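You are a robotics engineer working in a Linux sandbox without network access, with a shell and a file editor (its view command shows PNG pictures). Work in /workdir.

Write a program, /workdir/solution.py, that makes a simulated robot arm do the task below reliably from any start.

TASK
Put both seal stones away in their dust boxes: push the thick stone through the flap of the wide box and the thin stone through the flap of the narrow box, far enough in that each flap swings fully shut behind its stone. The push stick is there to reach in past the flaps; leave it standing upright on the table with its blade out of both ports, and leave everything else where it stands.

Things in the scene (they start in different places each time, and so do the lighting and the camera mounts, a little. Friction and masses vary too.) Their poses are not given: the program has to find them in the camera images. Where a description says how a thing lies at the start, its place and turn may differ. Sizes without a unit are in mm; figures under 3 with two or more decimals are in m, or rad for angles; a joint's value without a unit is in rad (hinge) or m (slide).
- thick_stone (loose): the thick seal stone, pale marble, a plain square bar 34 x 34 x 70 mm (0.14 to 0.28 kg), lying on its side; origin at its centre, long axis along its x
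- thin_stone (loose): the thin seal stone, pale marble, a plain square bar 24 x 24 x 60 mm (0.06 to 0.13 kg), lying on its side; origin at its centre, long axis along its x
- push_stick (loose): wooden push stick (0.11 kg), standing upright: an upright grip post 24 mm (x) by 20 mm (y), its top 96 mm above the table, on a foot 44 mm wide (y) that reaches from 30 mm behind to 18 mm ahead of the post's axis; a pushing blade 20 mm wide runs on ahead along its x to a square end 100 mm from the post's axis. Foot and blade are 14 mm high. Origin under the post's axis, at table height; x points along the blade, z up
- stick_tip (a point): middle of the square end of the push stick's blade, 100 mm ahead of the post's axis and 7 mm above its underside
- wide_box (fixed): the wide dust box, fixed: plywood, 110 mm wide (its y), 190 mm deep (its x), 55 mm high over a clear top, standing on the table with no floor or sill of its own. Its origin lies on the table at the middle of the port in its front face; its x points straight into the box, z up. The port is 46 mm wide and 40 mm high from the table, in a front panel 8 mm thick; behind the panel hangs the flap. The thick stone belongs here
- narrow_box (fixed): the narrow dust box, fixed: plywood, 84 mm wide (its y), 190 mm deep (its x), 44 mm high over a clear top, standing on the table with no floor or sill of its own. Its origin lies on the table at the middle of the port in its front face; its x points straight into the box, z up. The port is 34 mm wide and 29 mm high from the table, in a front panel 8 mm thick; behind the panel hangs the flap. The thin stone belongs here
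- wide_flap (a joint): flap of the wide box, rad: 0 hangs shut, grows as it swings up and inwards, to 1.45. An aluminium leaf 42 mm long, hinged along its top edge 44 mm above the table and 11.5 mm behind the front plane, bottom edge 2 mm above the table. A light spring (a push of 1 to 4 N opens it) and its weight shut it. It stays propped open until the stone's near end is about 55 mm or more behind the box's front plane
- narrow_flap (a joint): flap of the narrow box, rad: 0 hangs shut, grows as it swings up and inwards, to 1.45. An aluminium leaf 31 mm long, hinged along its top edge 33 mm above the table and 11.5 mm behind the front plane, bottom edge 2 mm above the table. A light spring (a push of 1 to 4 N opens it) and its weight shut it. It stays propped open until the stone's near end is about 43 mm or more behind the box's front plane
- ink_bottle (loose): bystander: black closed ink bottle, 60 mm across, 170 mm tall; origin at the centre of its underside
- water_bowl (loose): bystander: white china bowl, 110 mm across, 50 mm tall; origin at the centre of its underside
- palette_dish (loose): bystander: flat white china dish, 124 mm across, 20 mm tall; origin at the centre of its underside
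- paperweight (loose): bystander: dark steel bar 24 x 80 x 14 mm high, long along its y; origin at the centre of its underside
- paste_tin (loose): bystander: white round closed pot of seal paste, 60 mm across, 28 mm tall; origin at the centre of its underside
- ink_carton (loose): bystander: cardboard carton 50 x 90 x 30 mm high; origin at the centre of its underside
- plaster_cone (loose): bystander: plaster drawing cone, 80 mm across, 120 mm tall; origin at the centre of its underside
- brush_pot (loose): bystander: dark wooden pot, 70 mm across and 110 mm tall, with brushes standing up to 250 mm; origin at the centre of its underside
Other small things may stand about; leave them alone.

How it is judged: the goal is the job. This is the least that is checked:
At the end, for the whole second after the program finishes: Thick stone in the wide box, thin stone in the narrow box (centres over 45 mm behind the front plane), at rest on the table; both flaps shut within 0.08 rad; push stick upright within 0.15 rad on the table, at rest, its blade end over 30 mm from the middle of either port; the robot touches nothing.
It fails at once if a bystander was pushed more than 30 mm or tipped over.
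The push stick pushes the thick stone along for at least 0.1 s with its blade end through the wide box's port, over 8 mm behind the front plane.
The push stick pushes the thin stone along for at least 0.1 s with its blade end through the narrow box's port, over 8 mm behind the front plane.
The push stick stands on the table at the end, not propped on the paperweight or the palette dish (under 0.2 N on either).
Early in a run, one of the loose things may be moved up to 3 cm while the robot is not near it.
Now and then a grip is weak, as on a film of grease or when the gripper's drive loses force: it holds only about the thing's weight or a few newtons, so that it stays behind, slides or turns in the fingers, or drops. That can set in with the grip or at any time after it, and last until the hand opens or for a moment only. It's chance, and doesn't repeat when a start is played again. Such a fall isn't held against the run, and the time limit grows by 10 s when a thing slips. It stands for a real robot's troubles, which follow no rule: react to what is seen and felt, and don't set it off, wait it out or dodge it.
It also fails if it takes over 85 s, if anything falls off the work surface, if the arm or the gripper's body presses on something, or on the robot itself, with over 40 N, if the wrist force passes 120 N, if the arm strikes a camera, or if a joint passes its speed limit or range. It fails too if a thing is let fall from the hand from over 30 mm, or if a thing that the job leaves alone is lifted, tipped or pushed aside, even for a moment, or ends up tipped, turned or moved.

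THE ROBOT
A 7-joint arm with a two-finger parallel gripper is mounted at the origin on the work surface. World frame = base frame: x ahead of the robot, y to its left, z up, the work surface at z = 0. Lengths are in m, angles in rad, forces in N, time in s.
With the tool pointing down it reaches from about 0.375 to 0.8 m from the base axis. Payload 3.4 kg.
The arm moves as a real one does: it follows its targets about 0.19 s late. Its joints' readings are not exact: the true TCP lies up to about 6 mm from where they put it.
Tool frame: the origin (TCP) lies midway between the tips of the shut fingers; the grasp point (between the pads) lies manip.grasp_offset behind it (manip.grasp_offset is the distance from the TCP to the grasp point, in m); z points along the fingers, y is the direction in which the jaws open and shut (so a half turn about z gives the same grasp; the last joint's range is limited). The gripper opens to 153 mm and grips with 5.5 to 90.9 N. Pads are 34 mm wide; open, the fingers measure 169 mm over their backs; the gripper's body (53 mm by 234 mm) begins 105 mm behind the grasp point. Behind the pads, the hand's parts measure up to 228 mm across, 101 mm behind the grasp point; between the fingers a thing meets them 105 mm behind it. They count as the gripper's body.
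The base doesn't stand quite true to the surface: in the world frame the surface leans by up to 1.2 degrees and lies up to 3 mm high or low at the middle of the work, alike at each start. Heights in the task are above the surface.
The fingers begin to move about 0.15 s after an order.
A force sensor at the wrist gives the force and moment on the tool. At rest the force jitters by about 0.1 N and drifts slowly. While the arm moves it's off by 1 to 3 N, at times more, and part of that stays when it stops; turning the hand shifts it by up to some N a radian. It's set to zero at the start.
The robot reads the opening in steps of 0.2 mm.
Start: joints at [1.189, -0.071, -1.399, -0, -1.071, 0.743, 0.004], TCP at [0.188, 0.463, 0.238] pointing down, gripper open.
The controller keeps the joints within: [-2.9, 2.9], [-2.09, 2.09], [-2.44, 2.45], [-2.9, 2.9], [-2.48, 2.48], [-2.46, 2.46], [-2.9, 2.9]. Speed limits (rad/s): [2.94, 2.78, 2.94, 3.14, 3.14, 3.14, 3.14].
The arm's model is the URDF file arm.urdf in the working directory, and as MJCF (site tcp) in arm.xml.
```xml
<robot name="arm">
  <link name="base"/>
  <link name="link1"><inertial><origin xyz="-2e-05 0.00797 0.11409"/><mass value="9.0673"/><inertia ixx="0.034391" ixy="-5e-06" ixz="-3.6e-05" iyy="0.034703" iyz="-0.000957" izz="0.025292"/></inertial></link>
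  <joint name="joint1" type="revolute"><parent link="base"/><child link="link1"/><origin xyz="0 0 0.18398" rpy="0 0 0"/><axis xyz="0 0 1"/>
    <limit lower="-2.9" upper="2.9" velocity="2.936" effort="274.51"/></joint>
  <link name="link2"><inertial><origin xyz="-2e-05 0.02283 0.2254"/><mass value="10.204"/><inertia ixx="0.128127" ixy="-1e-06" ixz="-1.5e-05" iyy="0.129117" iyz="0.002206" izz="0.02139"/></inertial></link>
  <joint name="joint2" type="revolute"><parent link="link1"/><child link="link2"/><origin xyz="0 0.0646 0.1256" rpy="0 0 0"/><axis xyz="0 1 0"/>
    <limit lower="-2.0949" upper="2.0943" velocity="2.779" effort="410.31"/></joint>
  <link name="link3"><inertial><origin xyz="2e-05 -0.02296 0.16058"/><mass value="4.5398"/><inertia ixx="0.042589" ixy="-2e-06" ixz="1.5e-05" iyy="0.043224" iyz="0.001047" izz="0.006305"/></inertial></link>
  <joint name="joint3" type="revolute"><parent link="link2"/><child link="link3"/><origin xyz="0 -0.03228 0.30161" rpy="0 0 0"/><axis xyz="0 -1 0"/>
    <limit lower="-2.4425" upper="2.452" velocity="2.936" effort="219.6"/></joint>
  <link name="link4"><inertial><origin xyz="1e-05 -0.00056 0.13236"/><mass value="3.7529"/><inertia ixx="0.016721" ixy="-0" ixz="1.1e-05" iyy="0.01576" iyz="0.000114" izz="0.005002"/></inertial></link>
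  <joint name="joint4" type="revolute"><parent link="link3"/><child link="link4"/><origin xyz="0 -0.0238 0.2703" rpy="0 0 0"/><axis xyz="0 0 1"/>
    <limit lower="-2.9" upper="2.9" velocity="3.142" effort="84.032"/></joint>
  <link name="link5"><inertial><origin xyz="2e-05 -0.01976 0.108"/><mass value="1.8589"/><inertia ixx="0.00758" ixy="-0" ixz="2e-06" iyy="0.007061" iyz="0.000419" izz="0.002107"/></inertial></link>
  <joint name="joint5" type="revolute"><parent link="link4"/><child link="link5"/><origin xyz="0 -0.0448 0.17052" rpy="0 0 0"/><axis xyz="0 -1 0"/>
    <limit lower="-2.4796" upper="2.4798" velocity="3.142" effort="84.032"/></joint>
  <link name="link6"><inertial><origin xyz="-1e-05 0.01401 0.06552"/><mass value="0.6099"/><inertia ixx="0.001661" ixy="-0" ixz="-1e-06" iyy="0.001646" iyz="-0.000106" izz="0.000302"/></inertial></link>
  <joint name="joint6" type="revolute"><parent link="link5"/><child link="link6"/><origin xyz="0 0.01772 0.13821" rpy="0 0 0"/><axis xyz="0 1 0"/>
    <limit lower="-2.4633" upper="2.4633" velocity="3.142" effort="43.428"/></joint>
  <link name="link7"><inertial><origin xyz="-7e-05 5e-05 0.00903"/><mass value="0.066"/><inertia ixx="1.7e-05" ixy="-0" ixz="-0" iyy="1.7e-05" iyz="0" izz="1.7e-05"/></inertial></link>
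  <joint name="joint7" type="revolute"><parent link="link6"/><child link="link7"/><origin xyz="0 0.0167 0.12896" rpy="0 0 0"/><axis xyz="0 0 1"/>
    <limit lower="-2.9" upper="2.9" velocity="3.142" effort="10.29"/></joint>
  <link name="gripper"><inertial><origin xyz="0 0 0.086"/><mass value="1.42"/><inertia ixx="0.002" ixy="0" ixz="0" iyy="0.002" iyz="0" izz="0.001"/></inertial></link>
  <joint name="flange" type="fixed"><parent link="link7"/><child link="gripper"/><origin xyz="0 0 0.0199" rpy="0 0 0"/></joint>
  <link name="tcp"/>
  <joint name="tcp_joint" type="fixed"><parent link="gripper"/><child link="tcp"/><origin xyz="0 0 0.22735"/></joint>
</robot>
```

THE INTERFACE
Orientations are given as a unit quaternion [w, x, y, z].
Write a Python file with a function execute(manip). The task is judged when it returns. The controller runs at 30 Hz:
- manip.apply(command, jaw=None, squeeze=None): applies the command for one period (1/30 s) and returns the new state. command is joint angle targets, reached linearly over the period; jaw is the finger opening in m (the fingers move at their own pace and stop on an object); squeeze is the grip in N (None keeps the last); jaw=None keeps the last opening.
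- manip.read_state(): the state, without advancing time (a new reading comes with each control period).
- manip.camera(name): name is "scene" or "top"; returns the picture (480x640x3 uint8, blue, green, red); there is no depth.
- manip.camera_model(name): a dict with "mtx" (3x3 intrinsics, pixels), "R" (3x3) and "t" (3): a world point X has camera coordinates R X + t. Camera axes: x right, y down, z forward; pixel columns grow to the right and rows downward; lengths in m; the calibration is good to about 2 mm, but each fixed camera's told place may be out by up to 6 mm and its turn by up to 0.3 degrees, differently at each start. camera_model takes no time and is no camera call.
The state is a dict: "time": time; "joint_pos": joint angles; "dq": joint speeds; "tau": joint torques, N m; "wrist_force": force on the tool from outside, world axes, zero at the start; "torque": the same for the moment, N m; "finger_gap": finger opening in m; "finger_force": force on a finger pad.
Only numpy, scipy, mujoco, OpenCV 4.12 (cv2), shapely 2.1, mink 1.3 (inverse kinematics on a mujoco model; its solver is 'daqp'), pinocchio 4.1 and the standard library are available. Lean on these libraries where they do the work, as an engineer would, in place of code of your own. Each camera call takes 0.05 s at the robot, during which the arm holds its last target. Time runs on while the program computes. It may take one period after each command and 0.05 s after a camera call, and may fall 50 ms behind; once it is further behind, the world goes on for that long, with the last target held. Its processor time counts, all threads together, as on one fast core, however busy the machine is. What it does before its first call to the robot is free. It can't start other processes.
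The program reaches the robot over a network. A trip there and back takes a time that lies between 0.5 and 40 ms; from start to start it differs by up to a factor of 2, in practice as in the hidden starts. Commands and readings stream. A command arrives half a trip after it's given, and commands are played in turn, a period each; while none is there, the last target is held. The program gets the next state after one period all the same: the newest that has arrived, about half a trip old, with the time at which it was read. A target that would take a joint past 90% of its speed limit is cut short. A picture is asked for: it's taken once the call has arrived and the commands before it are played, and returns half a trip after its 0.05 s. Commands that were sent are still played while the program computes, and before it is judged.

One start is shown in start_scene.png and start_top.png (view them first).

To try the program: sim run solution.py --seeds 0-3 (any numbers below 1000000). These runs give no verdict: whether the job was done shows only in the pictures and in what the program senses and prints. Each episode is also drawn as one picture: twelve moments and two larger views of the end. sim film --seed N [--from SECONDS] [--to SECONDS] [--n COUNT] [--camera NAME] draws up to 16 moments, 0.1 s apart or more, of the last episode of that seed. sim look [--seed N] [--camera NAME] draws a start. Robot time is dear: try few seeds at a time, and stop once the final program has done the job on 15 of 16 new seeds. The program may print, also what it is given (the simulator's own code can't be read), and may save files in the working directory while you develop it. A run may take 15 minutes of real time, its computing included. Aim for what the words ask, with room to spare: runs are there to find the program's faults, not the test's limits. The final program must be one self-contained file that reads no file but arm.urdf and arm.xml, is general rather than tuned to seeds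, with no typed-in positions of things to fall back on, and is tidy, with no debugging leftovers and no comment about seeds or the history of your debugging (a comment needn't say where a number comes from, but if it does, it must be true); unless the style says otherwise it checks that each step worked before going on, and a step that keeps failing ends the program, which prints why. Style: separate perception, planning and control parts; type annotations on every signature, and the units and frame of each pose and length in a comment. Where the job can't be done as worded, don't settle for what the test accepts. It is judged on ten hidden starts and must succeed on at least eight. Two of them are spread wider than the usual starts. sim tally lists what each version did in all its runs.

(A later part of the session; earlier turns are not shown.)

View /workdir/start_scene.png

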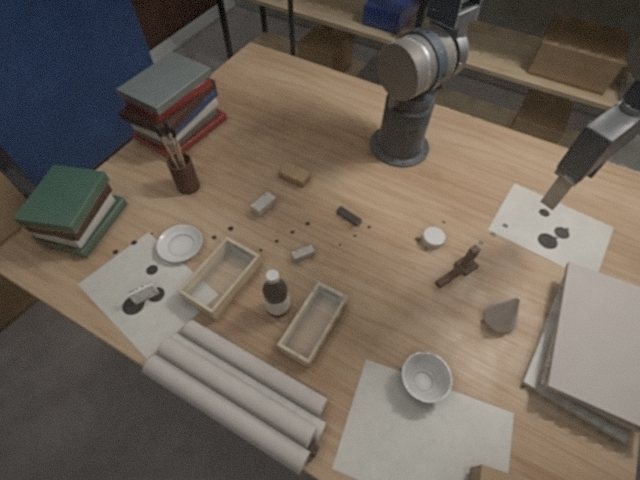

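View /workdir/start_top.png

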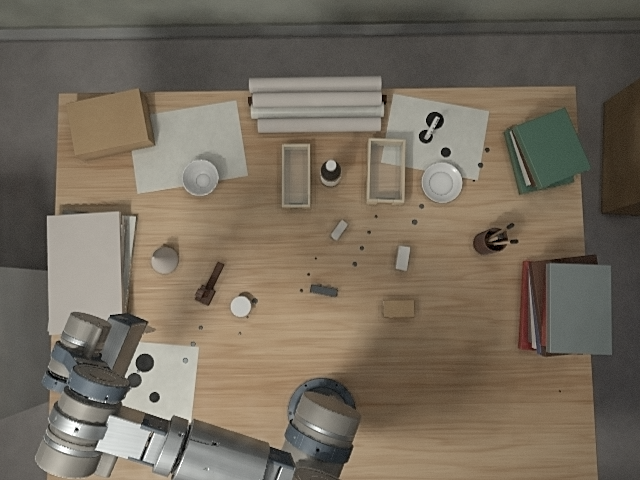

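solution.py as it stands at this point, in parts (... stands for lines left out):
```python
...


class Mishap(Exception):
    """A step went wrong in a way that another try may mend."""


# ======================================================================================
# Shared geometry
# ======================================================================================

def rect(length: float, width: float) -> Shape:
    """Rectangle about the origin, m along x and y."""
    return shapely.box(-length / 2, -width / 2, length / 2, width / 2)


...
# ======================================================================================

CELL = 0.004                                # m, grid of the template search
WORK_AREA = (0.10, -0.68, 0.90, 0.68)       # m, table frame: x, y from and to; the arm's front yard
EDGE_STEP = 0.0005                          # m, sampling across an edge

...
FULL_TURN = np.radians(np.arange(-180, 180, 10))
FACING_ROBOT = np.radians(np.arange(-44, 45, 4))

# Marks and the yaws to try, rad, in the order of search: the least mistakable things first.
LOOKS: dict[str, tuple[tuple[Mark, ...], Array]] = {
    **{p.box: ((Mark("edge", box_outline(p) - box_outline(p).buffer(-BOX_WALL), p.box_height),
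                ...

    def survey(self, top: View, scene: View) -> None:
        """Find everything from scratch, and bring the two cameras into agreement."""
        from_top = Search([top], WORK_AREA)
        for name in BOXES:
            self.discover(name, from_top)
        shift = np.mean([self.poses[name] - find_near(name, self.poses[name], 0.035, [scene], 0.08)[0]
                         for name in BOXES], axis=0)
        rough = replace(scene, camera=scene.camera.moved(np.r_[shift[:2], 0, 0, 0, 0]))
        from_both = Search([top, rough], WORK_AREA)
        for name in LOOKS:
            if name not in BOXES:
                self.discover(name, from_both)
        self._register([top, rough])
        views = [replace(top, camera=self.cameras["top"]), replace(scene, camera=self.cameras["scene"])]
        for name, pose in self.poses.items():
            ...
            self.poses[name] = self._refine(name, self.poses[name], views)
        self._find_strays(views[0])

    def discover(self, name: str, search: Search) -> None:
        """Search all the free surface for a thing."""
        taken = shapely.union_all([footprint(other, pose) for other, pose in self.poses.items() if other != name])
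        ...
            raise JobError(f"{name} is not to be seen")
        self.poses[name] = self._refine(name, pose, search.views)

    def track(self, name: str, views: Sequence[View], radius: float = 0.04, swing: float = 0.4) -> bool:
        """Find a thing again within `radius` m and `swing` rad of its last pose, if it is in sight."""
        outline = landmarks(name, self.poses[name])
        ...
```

```bash
cd /workdir; cat > dev/ed.py <<'E'
class F:
    def __init__(s,p): s.p=p; s.t=open(p).read()
    def sub(s,x,y):
        assert s.t.count(x)==1,(s.t.count(x),x); s.t=s.t.replace(x,y); open(s.p,'w').write(s.t)
    def between(s,x,y,new):
        i=s.t.index(x); j=s.t.index(y,i); s.t=s.t[:i]+new+s.t[j:]; open(s.p,'w').write(s.t)
E
python - <<'E'
import sys; sys.path.insert(0,'dev')
from ed import F
b=F('src/b_perception.py')
b.sub("(0.10, -0.68, 0.90, 0.68)","(0.06, -0.68, 0.90, 0.68)")
b.sub('''        from_top = Search([top], WORK_AREA)
        for name in BOXES:
            self.discover(name, from_top)
''','''        self.discover(BOXES, [top])
''')
b.sub('''        from_both = Search([top, rough], WORK_AREA)
        for name in LOOKS:
            if name not in BOXES:
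                self.discover(name, from_both)
''','''        self.discover([name for name in LOOKS if name not in BOXES], [top, rough])
''')
b.between("    def discover(","    def track(",'''    def discover(self, names: Sequence[str], views: Sequence[View]) -> None:
        """Search all the free surface for things; where two claim one place, the better match has it."""
        search = Search(views, WORK_AREA)
        self.poses = {name: pose for name, pose in self.poses.items() if name not in names}
        claims = {name: search.find(name, self._free_for(name)) for name in names}
        while claims:
            name = max(claims, key=lambda claimant: claims[claimant][1])
            pose, score = claims.pop(name)
            if not shapely.contains_xy(self._free_for(name), *pose[:2]):
                claims[name] = search.find(name, self._free_for(name))
            elif score >= self.MIN_SCORE:
                self.poses[name], self.scores[name] = self._refine(name, pose, views), score
            elif name in WORKPIECES:
                raise JobError(f"{name} is not to be seen")

    def _free_for(self, name: str) -> Shape:
        """Where a thing's origin can be without its running into known things; m, table frame."""
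        taken = shapely.union_all([footprint(other, pose) for other, pose in self.poses.items()])
        girth = SOLIDS[name][0][0].exterior.distance(shapely.Point(0, 0))
        return shapely.box(*WORK_AREA).buffer(-0.04) - taken.buffer(max(girth - CELL, 0.012))

''')
b.sub(", in the order of search: the least mistakable things first","")
E
cat > src/c_planning.py <<'E'
# ======================================================================================
# Planning
# ======================================================================================

MARGINS = np.array([0.002, 0.007, 0.013, 0.022])        # m, sideways room at which obstacles are mapped
CRAMP_COST = np.array([np.inf, 9.0, 3.0, 0.6, 0.0])     # for no room at all, then for each margin; about s
REACH = (0.33, 0.78)            # m from the base axis
WRIST_RANGE = 2.87              # rad, usable turn of the last joint either way
HEADROOM = 0.015                # m under anything that travels
STRAY_HEIGHT = 0.05             # m, assumed for unlisted things
BLADE_FLOAT = 0.004             # m between the surface and the pushing blade


def sample_points(shape: Shape, step: float) -> Array:
    """Points (n, 2) along an outline, at most `step` m apart."""
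    return outline_pieces(shape, step)[0]


@cache
def hand_points(gap: float) -> Array:
    """Points on the underside of fingers and body, m, hand frame, at an opening of `gap` m."""
    tip = sample_points(rect(PAD_WIDTH, FINGER_THICKNESS), 0.012)
    tips = [at_height(tip + (0, side * (gap + FINGER_THICKNESS) / 2), 0.0) for side in (-1, 1)]
    body = np.vstack([sample_points(rect(2 * BODY_HALF_X, 2 * BODY_HALF_Y), 0.018),
                      np.linspace((0, -BODY_HALF_Y), (0, BODY_HALF_Y), 13)])
    return np.vstack([*tips, at_height(body, BODY_BOTTOM)])


def unwound(poses: Array) -> Array:
    """Hand poses (..., 5) with each yaw taken within half a turn of the arm's own direction."""
    out = np.array(poses, float)
    bearing = np.arctan2(out[..., 1], out[..., 0])
    out[..., 3] = bearing + wrap(out[..., 3] - bearing)
    return out


def reachable(poses: Array) -> Array:
    """Whether the arm can take each hand pose (..., 5)."""
    radius, bearing = np.hypot(poses[..., 0], poses[..., 1]), np.arctan2(poses[..., 1], poses[..., 0])
    return (radius > REACH[0]) & (radius < REACH[1]) & (np.abs(wrap(poses[..., 3] - bearing)) < WRIST_RANGE)


def raised(pose: HandPose, rise: float) -> HandPose:
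    """A hand pose `rise` m higher."""
    return pose + (0, 0, rise, 0, 0)


@dataclass(frozen=True)
class Grip:
    """How the hand holds a thing; m and rad in the thing's own frame."""
    name: str
    offset: float       # of the TCP along x
    height: float       # of the TCP above the underside
    quarters: int       # quarter turns of the hand against the thing
    opening: float = 0.0    # finger gap for coming and going

    @property
    def width(self) -> float:
        """The thing's size between the pads, m."""
        return 2 * SOLIDS[self.name][-1][0].bounds[3 - self.quarters % 2]

    def hand(self, poses: Array) -> Array:
        """Hand poses (..., 5) that hold the thing standing at poses (..., 3)."""
        x, y, yaw = np.moveaxis(poses, -1, 0)
        return unwound(np.stack([x + self.offset * np.cos(yaw), y + self.offset * np.sin(yaw),
                                 np.full_like(x, self.height), yaw + self.quarters * np.pi / 2,
                                 np.zeros_like(x)], axis=-1))

    def thing(self, hand: HandPose) -> Pose:
        """Pose of the thing under an upright hand."""
        return compose(np.r_[hand[:2], hand[3] - self.quarters * np.pi / 2], (-self.offset, 0, 0))

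    def load_points(self) -> Array:
        """Points on the underside of the shut hand and of the thing in it, m, hand frame."""
        sole = place_points(sample_points(SOLIDS[self.name][0][0], 0.008), self.thing(np.zeros(5)))
        return np.vstack([hand_points(self.width), at_height(sole, -self.height)])


def grips(name: str, crosswise_cost: float) -> Iterator[tuple[Grip, float]]:
    """The ways to hold a stone or the stick, with their costs; crosswise means jaws along its x."""
    if name == STICK:
        holds = [(0.0, 0.040, 0.0), (0.0, 0.068, 0.5)]
    else:
        holds = [(offset, 0.006, 80 * abs(offset)) for offset in (0.0, -0.009, 0.009)]
    for (offset, height, cost), quarters in itertools.product(holds, range(4)):
        grip = Grip(name, offset, height, quarters)
        if not (quarters % 2 and offset):
            for slack, slack_cost in ((0.050, 0.0), (0.028, 1.2)):
                yield replace(grip, opening=grip.width + slack), cost + slack_cost + (0, crosswise_cost)[quarters % 2]


class Obstacles:
    """Height maps of the things on the surface, one for each of MARGINS; table frame."""

    CORNER, SIZE, PITCH = np.array([-0.1, -0.8]), (550, 800), 0.002     # m, cells, m

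    def __init__(self, poses: dict[str, Pose], strays: Sequence[Shape], without: Sequence[str] = ()) -> None:
        prisms = [(place_shape(shape, pose), top) for name, pose in poses.items() if name not in without
                  for shape, top in SOLIDS[name]] + [(shape, STRAY_HEIGHT) for shape in strays]
        self.maps = np.full((len(MARGINS), *self.SIZE), -1.0, np.float32)
        for shape, top in sorted(prisms, key=lambda prism: prism[1]):
            for heights, margin in zip(self.maps, MARGINS):
                cells = (np.array(shape.buffer(margin, quad_segs=3).exterior.coords) - self.CORNER) / self.PITCH
                cv2.fillPoly(heights, [np.int32(cells[:, ::-1] * 16)], top, shift=4)

    def overlap(self, poses: Array, points: Array) -> Array:
        """How far, m, points (hand frame) lie below obstacles at hand poses (n, 5): (margins, n)."""
        world = points @ hand_rotation(poses).transpose(0, 2, 1) + poses[:, None, :3]
        cells = np.clip(np.rint((world[..., :2] - self.CORNER) / self.PITCH).astype(int), 0, np.subtract(self.SIZE, 1))
        return (self.maps[:, cells[..., 0], cells[..., 1]] - world[..., 2]).max(-1)

    def cramp(self, poses: Array, points: Array) -> Array:
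        """Cost of being at each hand pose (n, 5): infinite in collision or out of reach."""
        cost = CRAMP_COST[(self.overlap(poses, points) < -0.005).sum(0)]
        return np.where(reachable(poses), cost, np.inf)

    def route(self, start: HandPose, goal: HandPose, points: Array, floor: float) -> Array:
        """Hand poses (n, 5) from over `start` to over `goal`, with the TCP at least `floor` m high.

        Going round a thing is preferred to going over it, so that a load stays near the surface.
        """
        ends = unwound(np.array([start, goal]))
        ends[:, :3] = np.c_[np.hypot(*ends[:, :2].T), np.arctan2(ends[:, 1], ends[:, 0]), np.maximum(ends[:, 2], floor)]
        progress = np.linspace(0, 1, 41)
        best, best_cost = ends, np.inf
        for bulge, timing in itertools.product((0, -0.04, 0.04, -0.08, 0.08, -0.12, 0.12), (0, -1, 1)):
            cost = 6 * abs(bulge) + 0.2 * abs(timing)
            if cost >= best_cost:
                continue
            path = np.linspace(*ends, len(progress))
            path[:, 3] += timing * progress * (1 - progress) * (ends[1, 3] - ends[0, 3])
            radius = path[:, 0] + 4 * bulge * progress * (1 - progress)
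            wrist = np.abs(path[:, 3] - path[:, 1]).max()
            if cost and (radius.min() < REACH[0] or radius.max() > REACH[1] or wrist > WRIST_RANGE):
                continue
            path[:, :2] = np.c_[radius * np.cos(path[:, 1]), radius * np.sin(path[:, 1])]
            # The ends may be cramped: the margin grows with the distance from them.
            away = np.min([np.linalg.norm((path - end) * (1, 1, 0, 0.08, 0), axis=1) for end in path[[0, -1]]], axis=0)
            level = np.searchsorted(MARGINS[1:], 0.35 * away)
            rise = max(0.0, self.overlap(path, points)[level, np.arange(len(path))].max() + HEADROOM)
            if cost + 40 * rise < best_cost:
                best, best_cost = raised(path, rise), cost + 40 * rise
        return best


@dataclass(frozen=True)
class Transfer:
    """A way to move a thing to a goal pose."""
    grip: Grip
    goal: Pose
    cost: float


class Planner:
    """Chooses grips, places and paths for the scene as last seen; table frame."""

    def __init__(self, poses: dict[str, Pose], strays: Sequence[Shape]) -> None:
        self.poses, self.strays = poses, strays

    def obstacles(self, *without: str) -> Obstacles:
        """Map of everything but the named things."""
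        return Obstacles(self.poses, self.strays, without)

    def stone_in_box(self, pair: Pair) -> Array:
        """A stone's near end: [depth behind the front plane m, centre's y m, yaw rad], box frame."""
        x, y, yaw = relative(self.poses[pair.stone], self.poses[pair.box])
        return np.array([x - pair.length / 2, y, wrap(yaw, np.pi)])

    def is_inside(self, pair: Pair) -> bool:
        """Whether a stone is well past its flap."""
        depth, y, _ = self.stone_in_box(pair)
        return pair.shut_depth + 0.005 < depth < BOX_DEPTH and abs(y) < pair.box_width / 2

    def is_lined_up(self, pair: Pair) -> bool:
        """Whether a stone is in its port already, or a straight push will take it through."""
        depth, y, yaw = self.stone_in_box(pair)
        if depth + pair.length > BOX_WALL:
            return depth < BOX_DEPTH and abs(y) < pair.box_width / 2
        play = (pair.port_width - pair.side) / 2
        return depth + pair.length > -0.075 and abs(y) + abs(yaw) * pair.length / 4 < 0.45 * play

    def blade_is_in(self, pair: Pair) -> bool:
        """Whether the stick stands with its blade in a box's port."""
        x, y, _ = relative(compose(self.poses[STICK], (BLADE_REACH, 0, 0)), self.poses[pair.box])
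        return -0.003 < x < BLADE_REACH and abs(y) < pair.port_width / 2

    def _transfer(self, name: str, goals: Array, costs: Array, options: Iterable[tuple[Grip, float]],
                  held: bool = False, without: Sequence[str] = ()) -> Transfer | None:
        """The cheapest grip and goal, among goal poses (n, 3) with their costs."""
        obstacles, best = self.obstacles(name, *without), None
        for grip, cost in sorted(options, key=lambda option: option[1]):
            if not held:
                cost += obstacles.cramp(grip.hand(self.poses[name][None]), hand_points(grip.opening))[0]
            if cost + costs.min() >= (best.cost if best else np.inf):
                continue
            hands = grip.hand(goals)
            total = cost + costs + obstacles.cramp(hands, hand_points(grip.opening))
            total += 0.2 * np.abs(hands[:, 3] - grip.hand(self.poses[name])[3])
            if total.min() < (best.cost if best else np.inf):
                best = Transfer(grip, goals[total.argmin()], total.min())
        return best

    def _sole_cramp(self, name: str, goals: Array, without: Sequence[str] = ()) -> Array:
        """Cost of standing a thing at each goal pose (n, 3)."""
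        shape = SOLIDS[name][0][0]
        sole = at_height(np.vstack([sample_points(shape, 0.01), np.zeros((1, 2))]), 0.0)
        return self.obstacles(name, *without).cramp(Grip(name, 0, 0, 0).hand(goals), sole)

    def staging(self, pair: Pair, standoff: float, without: Sequence[str] = ()) -> Transfer | None:
        """How to lay a stone in line with its port, its nose `standoff` m or more before it."""
        extra = np.array([0, 0.01, 0.02, 0.04])
        goals = np.array([compose(self.poses[pair.box], (-standoff - more - pair.length / 2, 0, 0)) for more in extra])
        costs = 100 * extra + self._sole_cramp(pair.stone, goals, (pair.box, *without))
        return self._transfer(pair.stone, np.vstack([goals, goals + (0, 0, np.pi)]), np.tile(costs, 2),
                              grips(pair.stone, 5.0), without=without)

    def parking(self, name: str, held: Grip | None = None) -> Transfer | None:
        """How to stand a thing nearby on free surface, clear of both ports and easy to take again."""
        here = self.poses[name]
        steps, turns = np.arange(-0.18, 0.19, 0.03), np.radians([0, -35, 35, -90, 90])
        moves = np.array(list(itertools.product(steps, steps, turns)))
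        goals, costs = here + moves, 12 * np.hypot(moves[:, 0], moves[:, 1]) + 0.3 * np.abs(moves[:, 2])
        costs += self._sole_cramp(name, goals) + 3.0 * (np.hypot(goals[:, 0], goals[:, 1]) < 0.375)
        retake = next(grips(name, np.inf))[0]
        costs += self.obstacles(name).cramp(retake.hand(goals), hand_points(retake.opening))
        costs += 9.0 * (np.abs(wrap(goals[:, 2] - np.arctan2(goals[:, 1], goals[:, 0]))) > WRIST_RANGE - 0.15)
        aprons = shapely.union_all([
            place_shape(shapely.box(-0.045 if self.is_inside(pair) else -0.125, -0.070, 0, 0.070), self.poses[pair.box])
            for pair in PAIRS])
        order = [index for index in costs.argsort() if np.isfinite(costs[index])]
        clear = list(itertools.islice((i for i in order if not footprint(name, goals[i]).intersects(aprons)), 60))
        if not clear:
            return None
        options = [(held, 0.0)] if held else grips(name, 0.5)
        return self._transfer(name, goals[clear], costs[clear], options, held=bool(held))

    def push_path(self, pair: Pair, grip: Grip, depths: Array) -> Array | None:
        """Hand poses (n, 5) that put the blade's end at rising `depths`, m behind the front plane.

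        Where something low stands in the lane, the stick tips forward to hold its foot above it.
        """
        box, pitches = self.poses[pair.box], np.radians(np.arange(0, 43, 2))
        obstacles, points = self.obstacles(STICK, pair.stone, pair.box), grip.load_points()

        def hand_poses(depth: Array, pitch: Array) -> Array:
            ahead = depth - BLADE_REACH * np.cos(pitch) + (grip.height - BLADE_HEIGHT) * np.sin(pitch)
            poses = grip.hand(np.c_[place_points(np.c_[ahead, 0 * ahead], box), np.full(len(depth), box[2])])
            poses[:, 2] = BLADE_FLOAT + BLADE_REACH * np.sin(pitch) + grip.height * np.cos(pitch)
            poses[:, 4] = pitch * np.cos(grip.quarters * np.pi / 2)
            return poses

        def is_clear(depth: Array, pitch: Array) -> Array:
            poses = hand_poses(depth, pitch)
            blade_top = BLADE_FLOAT + BLADE_HEIGHT + depth * np.tan(pitch)
            return (obstacles.overlap(poses, points)[1] < -0.005) & (blade_top < pair.port_height - 0.003)

        table = is_clear(*(axis.ravel() for axis in np.meshgrid(depths, pitches))).reshape(len(pitches), -1)
        needed = pitches[table.argmax(0)]
        # Level out no faster than 0.5 degrees to the mm.
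        pitch = (needed - np.radians(500) * np.clip(depths[:, None] - depths, 0, None)).max(1)
        path = hand_poses(depths, pitch)
        return path if is_clear(depths, pitch).all() and reachable(path)[pitch == 0].all() else None

    def push_depths(self, pair: Pair, run_up: float) -> Array:
        """Depths of the blade's end, m, from `run_up` m short of the stone to well past the flap."""
        first = min(self.stone_in_box(pair)[0] - run_up, -0.030)
        return np.arange(first, pair.shut_depth + 0.015, 0.002)

    def push_grip(self, pairs: Sequence[Pair], run_up: float) -> Grip | None:
        """A grip on the stick where it stands with which all of `pairs` can be pushed."""
        obstacles = self.obstacles(STICK)
        rated = [(cost + obstacles.cramp(grip.hand(self.poses[STICK][None]), hand_points(grip.opening))[0]
                  + grip.quarters, grip) for grip, cost in grips(STICK, np.inf)]
        for cost, grip in sorted(rated, key=lambda option: option[0]):
            if cost < CRAMP_COST[1] and all(self.push_path(pair, grip, self.push_depths(pair, run_up)) is not None
                                            for pair in pairs):
                return grip
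        return None

    def vantage(self, names: Sequence[str], near: HandPose, gap: float, eye: Array) -> HandPose:
        """The free hand pose closest to `near` that hides none of the things from an eye (m)."""
        targets = np.vstack([at_height(sample_points(footprint(name, self.poses[name]).buffer(spread), 0.02),
                                       SOLIDS[name][0][1]) for name in names for spread in (0, 0.012)])
        steps = (0, -0.04, 0.04, -0.08, 0.08, -0.13, 0.13, -0.2, 0.2, -0.3, 0.3)
        moves = np.array(list(itertools.product(steps, steps, (0, 0.04, 0.08, 0.13, 0.2), [0], [0])))
        poses = near + moves[np.linalg.norm(moves * (1, 1, 0.8, 0, 0), axis=1).argsort()]
        poses = poses[self.obstacles().cramp(raised(poses, -HEADROOM), hand_points(gap)) == 0]
        for pose in poses[np.hypot(poses[:, 0], poses[:, 1]) > 0.36]:
            if not hidden(robot_blocks(pose, gap), targets, eye).any():
                return pose
        raise JobError(f"the arm can't get out of the view of {', '.join(names)}")


E
cat > src/d_control.py <<'E'
# ======================================================================================
# Control
# ======================================================================================

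PERIOD = 1 / 30             # s
SQUEEZE = 35.0              # N
TOUCH_SPEED = 0.012         # m/s; the arm is stiff, so contact is sought slowly
TOUCH_FORCE = 3.0           # N, upwards, that counts as standing on something
BUMP_FORCE = 16.0           # N, change of wrist force that counts as a collision


class LinearFilter:
    """Kalman estimate of a few constants from linear measurements."""

    def __init__(self, mean: Array, spread: Sequence[float]) -> None:
        self.mean, self.covariance = np.array(mean, float), np.diag(np.square(spread))

    def doubt(self, row: Array) -> float:
        """Standard deviation of row @ constants."""
        return float(np.sqrt(row @ self.covariance @ row))

    def agrees(self, row: Array, value: float, noise: float) -> bool:
        """Whether a measurement of row @ constants is believable."""
        return abs(value - row @ self.mean) < 3.5 * np.hypot(self.doubt(row), noise)

    def update(self, row: Array, value: float, noise: float) -> None:
        """Take in a measurement of row @ constants, if it is believable."""
        if self.agrees(row, value, noise):
            gain = self.covariance @ row / (self.doubt(row) ** 2 + noise ** 2)
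            self.mean += gain * (value - row @ self.mean)
            self.covariance -= np.outer(gain, row @ self.covariance)


class Calibration:
    """The shift from the table frame to the base frame, m, as a linear function of the place."""

    def __init__(self, surface: Array) -> None:
        self.height = LinearFilter(surface, (0.004, 0.010, 0.008))
        self.slide = LinearFilter(np.zeros(6), (0.0045, 0.007, 0.007) * 2)

    @staticmethod
    def basis(pose: Array) -> Array:
        """Terms of a linear function at a pose's x and y, m."""
        return np.r_[1.0, pose[:2] - MIDDLE]

    def along(self, pose: Array, yaw: float) -> Array:
        """The row of `slide` that gives the shift at a pose in the direction yaw, rad."""
        return np.kron((np.cos(yaw), np.sin(yaw)), self.basis(pose))

    def shift(self, pose: HandPose) -> Array:
        """What to add to a hand pose in the table frame to get it in the base frame."""
        return np.r_[np.vstack([self.slide.mean.reshape(2, 3), self.height.mean]) @ self.basis(pose), 0, 0]

    def learn_from_move(self, hands: Sequence[HandPose], seen: Sequence[Pose]) -> None:
        """Use a move of a thing: the hand (base frame) and the thing (table frame), before and after.

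        The jaws centre the thing across them, and along the pads it keeps its place in the hand.
        """
        apart = [relative(hand[[0, 1, 3]], np.r_[thing[:2], hand[3]]) for hand, thing in zip(hands, seen)]
        rows = [self.along(hand, hand[3]) for hand in hands]
        across = (self.along(hands[1], hands[1][3] + np.pi / 2), apart[1][1], 0.0006)
        lengthwise = (rows[1] - rows[0], apart[1][0] - apart[0][0], 0.0012)
        if abs(wrap(apart[1][2], np.pi / 2)) < 0.06:
            self.slide.update(*across)
            self.slide.update(*lengthwise)


def timed(path: Array, speed: float, acceleration: float) -> Array:
    """Hand poses, one a period, along a path (n, 5) with least jerk; limits in m/s and m/s^2."""
    steps = np.abs(np.diff(path, axis=0)) * (len(path) - 1)
    length = np.linalg.norm(steps[:, :3], axis=1).max() + 0.4 * steps[:, 4].max()
    twist = np.abs(np.diff(path[:, 3] - np.arctan2(path[:, 1], path[:, 0]))).max() * (len(path) - 1)
    duration = max(1.875 * length / speed, np.sqrt(5.8 * length / acceleration), 1.875 * twist / 2.5,
                   np.sqrt(5.8 * twist / 12), PERIOD)
    clock = np.linspace(0, 1, int(np.ceil(duration / PERIOD)) + 1)[1:]
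    return resample(path, np.linspace(0, 1, len(path)), clock ** 3 * (10 - 15 * clock + 6 * clock ** 2))


def resample(path: Array, knots: Array, wanted: Array) -> Array:
    """A path (n, 5) given at rising knots, interpolated at other ones."""
    return np.column_stack([np.interp(wanted, knots, column) for column in path.T])


class Arm:
    """Moves the hand along poses in the table frame, watching the wrist force and the grip."""

    TOOL_IN_HAND = np.diag([-1.0, 1.0, -1.0])

    def __init__(self, manip: Any) -> None:
        model = mujoco.MjModel.from_xml_path("arm.xml")
        self._target, self._reading = mink.Configuration(model), mink.Configuration(model)
        self._tool_task = mink.FrameTask("tcp", "site", position_cost=1.0, orientation_cost=0.5)
        self._posture_task = mink.PostureTask(model, cost=1e-3)
        self._limits = [mink.ConfigurationLimit(model, min_distance_from_limits=0.015)]
        self.manip = manip
        self.state: dict[str, Any] = manip.read_state()
        self._target.update(self.state["joint_pos"])
        self._posture_task.set_target(self.state["joint_pos"])
        self.calibration = Calibration(np.zeros(3))
        self._slope = np.zeros(2)                   # of the surface to which the hand is held square
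        self._ordered = self.measured()             # last target, base frame
        self._jaw = MAX_GAP                         # m
        self.grip: Grip | None = None

    @property
    def pose(self) -> HandPose:
        """The last target, table frame."""
        return self._ordered - self.calibration.shift(self._ordered)

    @property
    def gap(self) -> float:
        """The finger opening, m, now or soon: whichever is wider."""
        return round(max(self._jaw, self.state["finger_gap"]), 3)

    def measured(self) -> HandPose:
        """The hand's pose by the joint readings, base frame."""
        self._reading.update(self.state["joint_pos"])
        tool = self._reading.get_transform_frame_to_world("tcp", "site")
        axes = lean_rotation(self._slope).T @ tool.rotation().as_matrix() @ self.TOOL_IN_HAND
        return unwound(np.r_[tool.translation(), Rotation.from_matrix(axes).as_euler("ZYX")[:2]])

    def actual(self) -> HandPose:
        """The hand's pose by the joint readings, table frame."""
        pose = self.measured()
        return pose - self.calibration.shift(pose)

    def _step(self, pose: HandPose) -> None:
        """Order a pose for one period."""
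        self._ordered = pose + self.calibration.shift(pose)
        if self.grip is None and pose[2] > 0.03:
            self._slope += np.clip(self.calibration.height.mean[1:] - self._slope, -0.001, 0.001)
        axes = lean_rotation(self._slope) @ hand_rotation(pose) @ self.TOOL_IN_HAND
        self._tool_task.set_target(
            mink.SE3.from_rotation_and_translation(mink.SO3.from_matrix(axes), self._ordered[:3]))
        for _ in range(2):
            speeds = mink.solve_ik(self._target, [self._tool_task, self._posture_task], 1.0, "daqp",
                                   damping=1e-5, limits=self._limits)
            self._target.integrate_inplace(speeds, 1.0)
        self.state = self.manip.apply(self._target.q.copy(), jaw=self._jaw, squeeze=SQUEEZE)

    def _check_load(self) -> None:
        """Stop and raise Mishap if the fingers have lost what they held."""
        if self.grip and self.state["finger_gap"] < self.grip.width - 0.005:
            grip, self.grip = self.grip, None
            where = grip.thing(self.actual())
            self.settle()
            raise Dropped(grip.name, where)

    def follow(self, poses: Array) -> None:
        """Play poses (n, 5), one a period.  On a collision, back off and raise Mishap."""
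        calm = self.state["wrist_force"]
        for index, pose in enumerate(poses):
            self._step(pose)
            self._check_load()
            force = np.linalg.norm(self.state["wrist_force"] - calm)
            if force > BUMP_FORCE:
                for earlier in poses[max(0, index - 12):index + 1:3][::-1]:
                    self._step(earlier)
                self.settle()
                raise Mishap(f"the hand met {force:.0f} N of resistance")

    def move(self, *paths: Array) -> None:
        """Go through poses (5,) or along paths (n, 5) in turn, rounding the corners slightly."""
        speed, acceleration = (0.55, 1.3) if self.grip else (0.8, 2.0)
        here, legs = self.pose, []
        for path in map(np.atleast_2d, paths):
            legs += [leg for leg in (np.array([here, path[0]]), path) if np.ptp(leg, axis=0).max() > 1e-5]
            here = path[-1]
        poses = self.pose[None]
        for leg in legs:
            offsets = timed(leg, speed, acceleration) - leg[0]
            shared = min(4, len(offsets) // 3, len(poses) // 3)
            poses = np.pad(poses, ((0, len(offsets) - shared), (0, 0)), mode="edge")
            poses[-len(offsets):] += offsets
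        self.follow(poses[1:])

    def settle(self, tolerance: float = 0.002) -> None:
        """Hold the target until the hand is within `tolerance` m of it, or for 0.8 s."""
        for _ in range(24):
            if np.linalg.norm((self.measured() - self._ordered) * (1, 1, 1, 0.1, 0.1)) < tolerance:
                break
            self._step(self.pose)

    def touch_down(self, lowest: float) -> HandPose | None:
        """Sink until something bears up, at most to a TCP height of `lowest` m.

        Returns the pose of the contact, base frame, and rests there; None if there was none.
        """
        self.settle(0.003)
        pose, forces = self.pose, [self.state["wrist_force"][2]]
        while pose[2] > lowest:
            pose = raised(pose, -TOUCH_SPEED * PERIOD)
            self._step(pose)
            self._check_load()
            forces.append(self.state["wrist_force"][2])
            if forces[-1] - np.median(forces[:-1]) > TOUCH_FORCE:
                contact = self.measured()
                self._step(raised(pose, contact[2] - self._ordered[2] + 0.0008))
                return contact
        return None

    def set_jaw(self, opening: float) -> None:
        """Let the fingers move to `opening` m during the next motion."""
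        self._jaw = opening

    def close(self, grip: Grip) -> None:
        """Grip a thing, and check its width and the force on it."""
        self._jaw, gaps = 0.0, []
        while len(gaps) < 9 or (np.ptp(gaps[-3:]) > 0.0003 and len(gaps) < 45):
            self._step(self.pose)
            gaps.append(self.state["finger_gap"])
        force = self.state["finger_force"]
        if abs(gaps[-1] - grip.width) > 0.003 or force < 0.3 * SQUEEZE:
            self.open(grip.opening)
            raise Mishap(f"bad grip on {grip.name}: {1000 * gaps[-1]:.0f} mm wide, {force:.0f} N")
        self.grip = grip

    def open(self, opening: float) -> None:
        """Open the fingers to `opening` m and wait for them."""
        self._jaw, self.grip = opening, None
        for _ in range(30):
            self._step(self.pose)
            if self.state["finger_gap"] > opening - 0.012:
                break


E
cat > src/e_job.py <<'E'
# ======================================================================================
# The job
# ======================================================================================

class Job:
    """Looks, picks the next step from what it sees, does it, and looks again."""

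    MAX_MISHAPS = 6
    MAX_STEPS = 16
    RUN_UP = 0.014      # m between blade and stone when the stick comes down

    def __init__(self, manip: Any) -> None:
        self.eyes = Perception()
        self.eyes.cameras = {name: Camera(*(np.array(manip.camera_model(name)[key]) for key in ("mtx", "R", "t")))
                             for name in ("top", "scene")}
        self.manip, self.arm = manip, Arm(manip)
        self.home = self.arm.pose           # out of both cameras' way
        self.fresh: set[str] = set()        # things seen with the hand close by and not left since

    @property
    def planner(self) -> Planner:
        """A planner for the scene as last seen."""
        return Planner(self.eyes.poses, self.eyes.strays)

    def run(self) -> None:
        """Do the whole job, or raise JobError."""
        self.eyes.survey(*self.views())
        self.arm.calibration = Calibration(self.eyes.surface)
        mishaps = 0
        for _ in range(self.MAX_STEPS):
            try:
                if self.next_step():
                    return
            except Mishap as mishap:
                print(f"{self.arm.state['time']:.1f} s: {mishap}")
                mishaps += 1
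                if mishaps > self.MAX_MISHAPS:
                    raise JobError(f"too many mishaps, the last: {mishap}") from mishap
                if isinstance(mishap, Dropped):
                    self.eyes.poses[mishap.name] = mishap.pose
                    self.lost = mishap.name
                self.fresh.clear()
        raise JobError("the steps keep missing their aim")

    def next_step(self) -> bool:
        """Do what the scene calls for next; True if nothing was left to do."""
        pending = [pair for pair in PAIRS if not self.planner.is_inside(pair) or self.planner.blade_is_in(pair)]
        astray = [pair for pair in pending if not self.ready_to_push(pair)]
        if self.lost:
            self.look_at([self.lost], self.above(self.lost), radius=0.08)
            self.lost = None
        elif self.arm.grip:
            self.put_aside()
        elif astray:
            self.line_up(astray)
        elif pending:
            self.push_in(pending)
        else:
            return True
        return False

    # ---- looking

    def views(self) -> list[View]:
        """Fresh views from the top and scene cameras; the noisier scene camera takes two pictures."""
        robot = robot_blocks(self.arm.actual(), self.arm.state["finger_gap"])
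        return [self.eyes.view(name, np.mean([self.manip.camera(name) for _ in range(count)], 0, np.float32), robot)
                for name, count in (("top", 1), ("scene", 2))]

    def above(self, name: str, pose: HandPose | None = None) -> HandPose:
        """A hand pose (by default the present one) made upright and raised over a thing's top."""
        x, y, _, yaw, _ = self.arm.pose if pose is None else pose
        return np.array([x, y, SOLIDS[name][-1][1] + HEADROOM + 0.006, yaw, 0])

    def look_at(self, names: Sequence[str], near: HandPose, radius: float = 0.04) -> None:
        """Step out of the view of things, near a hand pose, and find them within `radius` m."""
        self.travel(self.planner.vantage(names, near, self.arm.gap, self.eyes.cameras["scene"].eye))
        self.arm.settle(0.006)
        views = self.views()
        missing = [name for name in names if not self.eyes.track(name, views, radius, np.pi)]
        for name in self.eyes.poses.keys() - {*names, *BOXES}:
            if name not in STONES or not self.planner.is_lined_up(PAIR_OF[name]):
                self.eyes.track(name, views)
        self.fresh = set(names)
        if missing:
            self.travel(self.home)
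            self.arm.settle(0.006)
            views = self.views()
            self.eyes.discover([name for name in missing if not self.eyes.track(name, views, 0.15, np.pi)], views)

    # ---- moving things

    def travel(self, goal: HandPose) -> None:
        """Take the hand, with whatever it holds, to a pose by a free route."""
        grip = self.arm.grip
        if grip:
            route = self.planner.obstacles(grip.name).route(self.arm.pose, goal, grip.load_points(),
                                                            grip.height + HEADROOM)
        else:
            route = self.planner.obstacles().route(self.arm.pose, goal, hand_points(self.arm.gap), 0.045)
        self.fresh.clear()
        self.arm.move(route, unwound(goal))

    def land(self, goal: HandPose) -> float:
        """Bring the hand or its load down on the surface at `goal`; returns how high it stopped, m."""
        surface = self.arm.calibration.height
        row = self.arm.calibration.basis(goal)
        margin = 0.002 + 2.2 * surface.doubt(row)
        self.travel(raised(goal, margin))
        contact = self.arm.touch_down(goal[2] - margin - 0.010)
        if contact is None:
            raise Mishap("the surface was not felt where it should be")
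        surface.update(row, contact[2] - goal[2], 0.0007)
        return contact[2] - goal[2] - row @ surface.mean

    def approach(self, grip: Grip) -> None:
        """Come close to a thing and look at it again, unless that has just been done."""
        self.arm.set_jaw(grip.opening)
        if grip.name not in self.fresh:
            self.look_at([grip.name], self.above(grip.name, grip.hand(self.eyes.poses[grip.name])))

    def pick(self, grip: Grip) -> None:
        """Grip a thing where it stands, feeling for the surface first if that is near and ill known."""
        goal, calibration = grip.hand(self.eyes.poses[grip.name]), self.arm.calibration
        self.arm.set_jaw(grip.opening)
        if grip.height < 3.5 * calibration.height.doubt(calibration.basis(goal)):
            too_high = self.land(raised(goal, -grip.height))
            self.arm.move(raised(goal, max(too_high, 0)))
        else:
            self.travel(goal)
        self.arm.settle(0.004)
        self.arm.close(grip)

    def put_down(self, transfer: Transfer) -> HandPose:
        """Stand the held thing at its goal and let go; returns where the hand did so, base frame."""
        self.land(transfer.grip.hand(transfer.goal))
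        hand = self.arm.measured()
        self.arm.open(transfer.grip.opening)
        self.eyes.poses[transfer.grip.name] = transfer.goal

    def shift_thing(self, name: str, plan: Callable[[], Transfer | None]) -> None:
        """Move a thing as `plan` says, see where it ended up, and learn from that."""
        self.approach(require(plan(), f"no way to move {name}").grip)
        transfer, before = plan(), self.eyes.poses[name]
        if transfer is None:
            raise Mishap(f"the plan for {name} no longer fits the scene")
        self.pick(transfer.grip)
        hands = [self.arm.measured(), self.put_down(transfer)]
        self.look_at([name], self.above(name))
        self.arm.calibration.learn_from_move(hands, [before, self.eyes.poses[name]])

    def put_aside(self) -> None:
        """Stand the held thing on free surface nearby, and look at all three loose workpieces."""
        grip = self.arm.grip
        self.eyes.poses[grip.name] = grip.thing(self.arm.pose)
        self.put_down(require(self.planner.parking(grip.name, grip), f"no room to put {grip.name} down"))
        self.look_at([*STONES, STICK], self.above(grip.name))

    # ---- lining the stones up

    def ready_to_push(self, pair: Pair) -> bool:
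        """Whether a stone is lined up, with room for the stick behind it if more can be made."""
        planner = self.planner
        if not planner.is_lined_up(pair):
            return False
        if planner.stone_in_box(pair)[0] + pair.length > -0.010:
            return True
        depths = planner.push_depths(pair, self.RUN_UP)
        return planner.push_path(pair, next(grips(STICK, np.inf))[0], depths[depths < 0]) is not None

    def staging(self, pair: Pair, without: Sequence[str] = ()) -> Transfer | None:
        """Plan to lay a stone before its port, as close as the calibration so far makes safe."""
        rough = self.planner.staging(pair, 0.010, without)
        if rough is None:
            return None
        calibration, here = self.arm.calibration, self.eyes.poses[pair.stone]
        doubt = calibration.slide.doubt(calibration.along(rough.goal, rough.goal[2]) - calibration.along(here, here[2]))
        return self.planner.staging(pair, 0.005 + 2.2 * doubt, without)

    def line_up(self, pairs: Sequence[Pair]) -> None:
        """Lay one of the stones before its port, or move away what is in the way of that."""
        options: list[tuple[float, Pair, str | None]] = []
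        for pair in pairs:
            if transfer := self.planner.staging(pair, 0.015):
                trip = np.linalg.norm(self.eyes.poses[pair.stone][:2] - self.arm.pose[:2])
                options.append((transfer.cost + 4 * trip, pair, None))
        if not options or min(option[0] for option in options) > CRAMP_COST[1]:
            for pair in pairs:
                others = [STICK, *(other.stone for other in pairs if other != pair)]
                for blockers in [*([name] for name in others), others]:
                    if transfer := self.planner.staging(pair, 0.015, blockers):
                        options.append((transfer.cost + CRAMP_COST[1] * len(blockers), pair, blockers[0]))
        _, pair, blocker = min(require(options, "no way to lay a stone before its port"), key=lambda option: option[0])
        if blocker:
            self.shift_thing(blocker, lambda: self.planner.parking(blocker))
        else:
            self.shift_thing(pair.stone, lambda: self.staging(pair))

    # ---- pushing

    def push_in(self, pairs: Sequence[Pair]) -> None:
        """Take the stick and push the stones past their flaps; the stick stays in the hand."""
        grip = self.planner.push_grip(pairs, self.RUN_UP)
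        if grip:
            self.approach(grip)
            grip = self.planner.push_grip(pairs, self.RUN_UP)
        if grip is None:
            self.shift_thing(STICK, lambda: self.planner.parking(STICK))
            return
        stick = self.eyes.poses[STICK]
        entered = [pair for pair in pairs if self.planner.blade_is_in(pair)]
        self.pick(grip)
        for pair in sorted(pairs, key=lambda pair: np.linalg.norm(self.eyes.poses[pair.box][:2] - stick[:2])):
            self.push(pair, grip, pair in entered)

    def push(self, pair: Pair, grip: Grip, entered: bool) -> None:
        """Push one stone in, draw the blade out again, and check the stone through the clear top."""
        box = self.eyes.poses[pair.box]
        depths = self.planner.push_depths(pair, self.RUN_UP)
        path = self.planner.push_path(pair, grip, depths)
        if path is None:
            raise Mishap(f"no room for the stick before {pair.box}")

        def progress() -> int:
            return int(np.linalg.norm(path[:, :2] - self.arm.pose[:2], axis=1).argmin())

        if not entered and path[0, 4] != 0:
            self.travel(path[0])
            self.arm.settle()
        elif not entered and abs(self.land(raised(path[0], -BLADE_FLOAT))) > 0.004:
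            raise Mishap("the stick has shifted in the fingers")
        start = progress()
        self.arm.move(path[start])
        # Slow where the stone's nose passes the jambs, and at the end; m/s.
        speeds = np.interp(np.minimum(np.abs(depths + pair.length - 0.002), depths[-1] - depths),
                           (0.005, 0.015), (0.022, 0.060))
        clock = np.r_[0, np.cumsum(np.diff(depths) / speeds[1:])]
        try:
            self.arm.follow(resample(path, clock, np.arange(clock[start], clock[-1] + PERIOD, PERIOD)))
            self.arm.settle(0.001)
        finally:
            reached = max(depths[progress()], self.planner.stone_in_box(pair)[0])
            self.eyes.poses[pair.stone] = compose(box, (reached + pair.length / 2, 0, 0))
            if self.arm.grip:
                way_out = path[min(np.searchsorted(depths, -0.028), max(progress() - 6, 0)):progress() + 1][::-1]
                self.arm.follow(timed(np.vstack([self.arm.pose, way_out]), 0.2, 1.0))
        self.arm.settle(0.006)
        if self.eyes.track(pair.stone, self.views(), 0.06) and not self.planner.is_inside(pair):
            raise Mishap(f"{pair.stone} is not past its flap")


def require(value: Any, complaint: str) -> Any:
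    """The value, or JobError if there is none."""
    if not value:
        raise JobError(complaint)
    return value


def execute(manip: Any) -> None:
    """Entry point."""
    cv2.setNumThreads(1)
    try:
        Job(manip).run()
        print("Done: both stones were seen past their flaps, and the stick standing clear of the ports.")
    except JobError as error:
        print(f"Stopped: {error}")
E
python - <<'E'
import sys; sys.path.insert(0,'dev')
from ed import F
F('src/a_common.py').sub('''may mend."""
''','''may mend."""


class Dropped(Mishap):
    """A thing has left the fingers, at about `pose`."""

    def __init__(self, name: str, pose: Pose) -> None:
        super().__init__(f"{name} slipped out of the fingers")
        self.name, self.pose = name, pose
''')
e=F('src/e_job.py')
e.sub("not left since\n","not left since\n        self.lost: str | None = None        # a thing that was dropped and has yet to be found\n")
e.sub("self.look_at([self.lost], self.above","self.look_at([*STONES, STICK], self.above")
E
cat > dev/trace.py <<'E'


# ---- development tracing (appended to a copy only)
import pickle as _pk, time as _t
np.set_printoptions(suppress=True,precision=1,linewidth=200)
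_S=np.array([1e3,1e3,57.3]); _LOG=[]; _IM=[]
def _wrap(cls,fn,show):
    f=getattr(cls,fn)
    def g(self,*a,**k):
        arm=self.arm if cls is Job else self; t=arm.state['time']; r=f(self,*a,**k)
        print('%5.1f-%5.1f %s'%(t,arm.state['time'],fn),show(self,r,*a)); return r
    setattr(cls,fn,g)
_st=lambda s,n:(n,s.planner.stone_in_box(PAIR_OF[n])*_S if n in STONES else s.eyes.poses[n]*_S)
_wrap(Job,'look_at',lambda s,r,n,*a:' '.join('%s %s'%_st(s,x) for x in n))
_wrap(Job,'land',lambda s,r,g:'%.1f at %s h %s'%(r*1e3,g[:2]*1e3,s.arm.calibration.height.mean*1e3))
_wrap(Job,'pick',lambda s,r,g:'%s off %g h %g q %d open %.3f gap %.1f F %.0f'%(g.name,g.offset,g.height,g.quarters,g.opening,s.arm.state['finger_gap']*1e3,s.arm.state['finger_force']))
_wrap(Job,'shift_thing',lambda s,r,n,p:'%s slide %s'%(n,s.arm.calibration.slide.mean*1e3))
_wrap(Job,'push',lambda s,r,p,*a:'%s %s'%_st(s,p.stone)+' pitch %.0f'%(57.3*max(abs(l[5]) for l in _LOG[-200:])))
_step0=Arm._step
def _step(self,p):
    _step0(self,p); s=self.state; _LOG.append(np.r_[s['time'],p,self.actual(),s['wrist_force'],s['torque'],s['finger_gap'],s['finger_force']])
Arm._step=_step
_view0=Perception.view
def _view(self,c,p,r): _IM.append((_LOG[-1][0] if _LOG else 0,c,p.astype('u1'),r,self.cameras[c],dict(self.poses))); return _view0(self,c,p,r)
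Perception.view=_view
_ex=execute
def execute(manip):
    try: _ex(manip)
    finally:
        key='%04d'%(abs(manip.camera_model('top')['t'][0])*1e8%1e4); print('log',key)
        _pk.dump((np.array(_LOG),_IM),open('/workdir/data/log%s.pkl'%key,'wb'))
E
cat > dev/mk <<'E'
cd /workdir; cat src/*.py > solution.py; cat solution.py dev/trace.py > dev/traced.py
E
mv dev/trace.py dev/tracing.py; sed -i 's/trace.py/tracing.py/' dev/mk; sh dev/mk; time sim run dev/traced.py --seeds 3
```

```text
seed 3: stopped at 10.64 s: the program stopped with an error, or used up its computing time (10.64 s, 0.73 s of it while the program computed)
  peaks (forces smoothed over 0.04 s; joint_speed as a share of its limit): {'wrist_N': 21.12, 'joint_speed': 0.4}
  printed:
    Traceback (most recent call last):
      File "/workdir/dev/traced.py", line 1422, in execute
        try: _ex(manip)
             ~~~^^^^^^^
      File "/workdir/dev/traced.py", line 1391, in execute
        Job(manip).run()
        ~~~~~~~~~~~~~~^^
      File "/workdir/dev/traced.py", line 1160, in run
        if self.next_step():
           ~~~~~~~~~~~~~~^^
      File "/workdir/dev/traced.py", line 1183, in next_step
        self.line_up(astray)
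        ~~~~~~~~~~~~^^^^^^^^
      File "/workdir/dev/traced.py", line 1325, in line_up
        self.shift_thing(pair.stone, lambda: self.staging(pair))
        ~~~~~~~~~~~~~~~~^^^^^^^^^^^^^^^^^^^^^^^^^^^^^^^^^^^^^^^^
      File "/workdir/dev/traced.py", line 1404, in g
        arm=self.arm if cls is Job else self; t=arm.state['time']; r=f(self,*a,**k)
                                                                     ~^^^^^^^^^^^^^
      File "/workdir/dev/traced.py", line 1278, in shift_thing
        self.arm.calibration.learn_from_move(hands, [before, self.eyes.poses[name]])
        ~~~~~~~~~~~~~~~~~~~~~~~~~~~~~~~~~~~~^^^^^^^^^^^^^^^^^^^^^^^^^^^^^^^^^^^^^^^^
      File "/workdir/dev/traced.py", line 960, in learn_from_move
        apart = [relative(hand[[0, 1, 3]], np.r_[thing[:2], hand[3]]) for hand, thing in zip(hands, seen)]
                          ~~~~^^^^^^^^^^^
    TypeError: 'NoneType' object is not subscriptable
      0.0-  2.3 look_at thick_stone [-180.1  344.7   -9.9]
      2.3-  4.6 land 0.0 at [502.1 242.9] h [0.2 9.  2.9]
      2.3-  5.4 pick thick_stone off 0 h 0.006 q 0 open 0.084 gap 34.2 F 35
      5.4-  9.0 land 0.1 at [611.  -98.9] h [ 0.9 10.9 -0.1]
      9.4- 10.4 look_at thick_stone [-83.3  -6.6  -2.8]
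    log 5964
seed 3 drawn, picture: /workdir/pics/film_29_3.png
1 run

real	0m19.379s
user	0m0.050s
sys	0m0.008s
```

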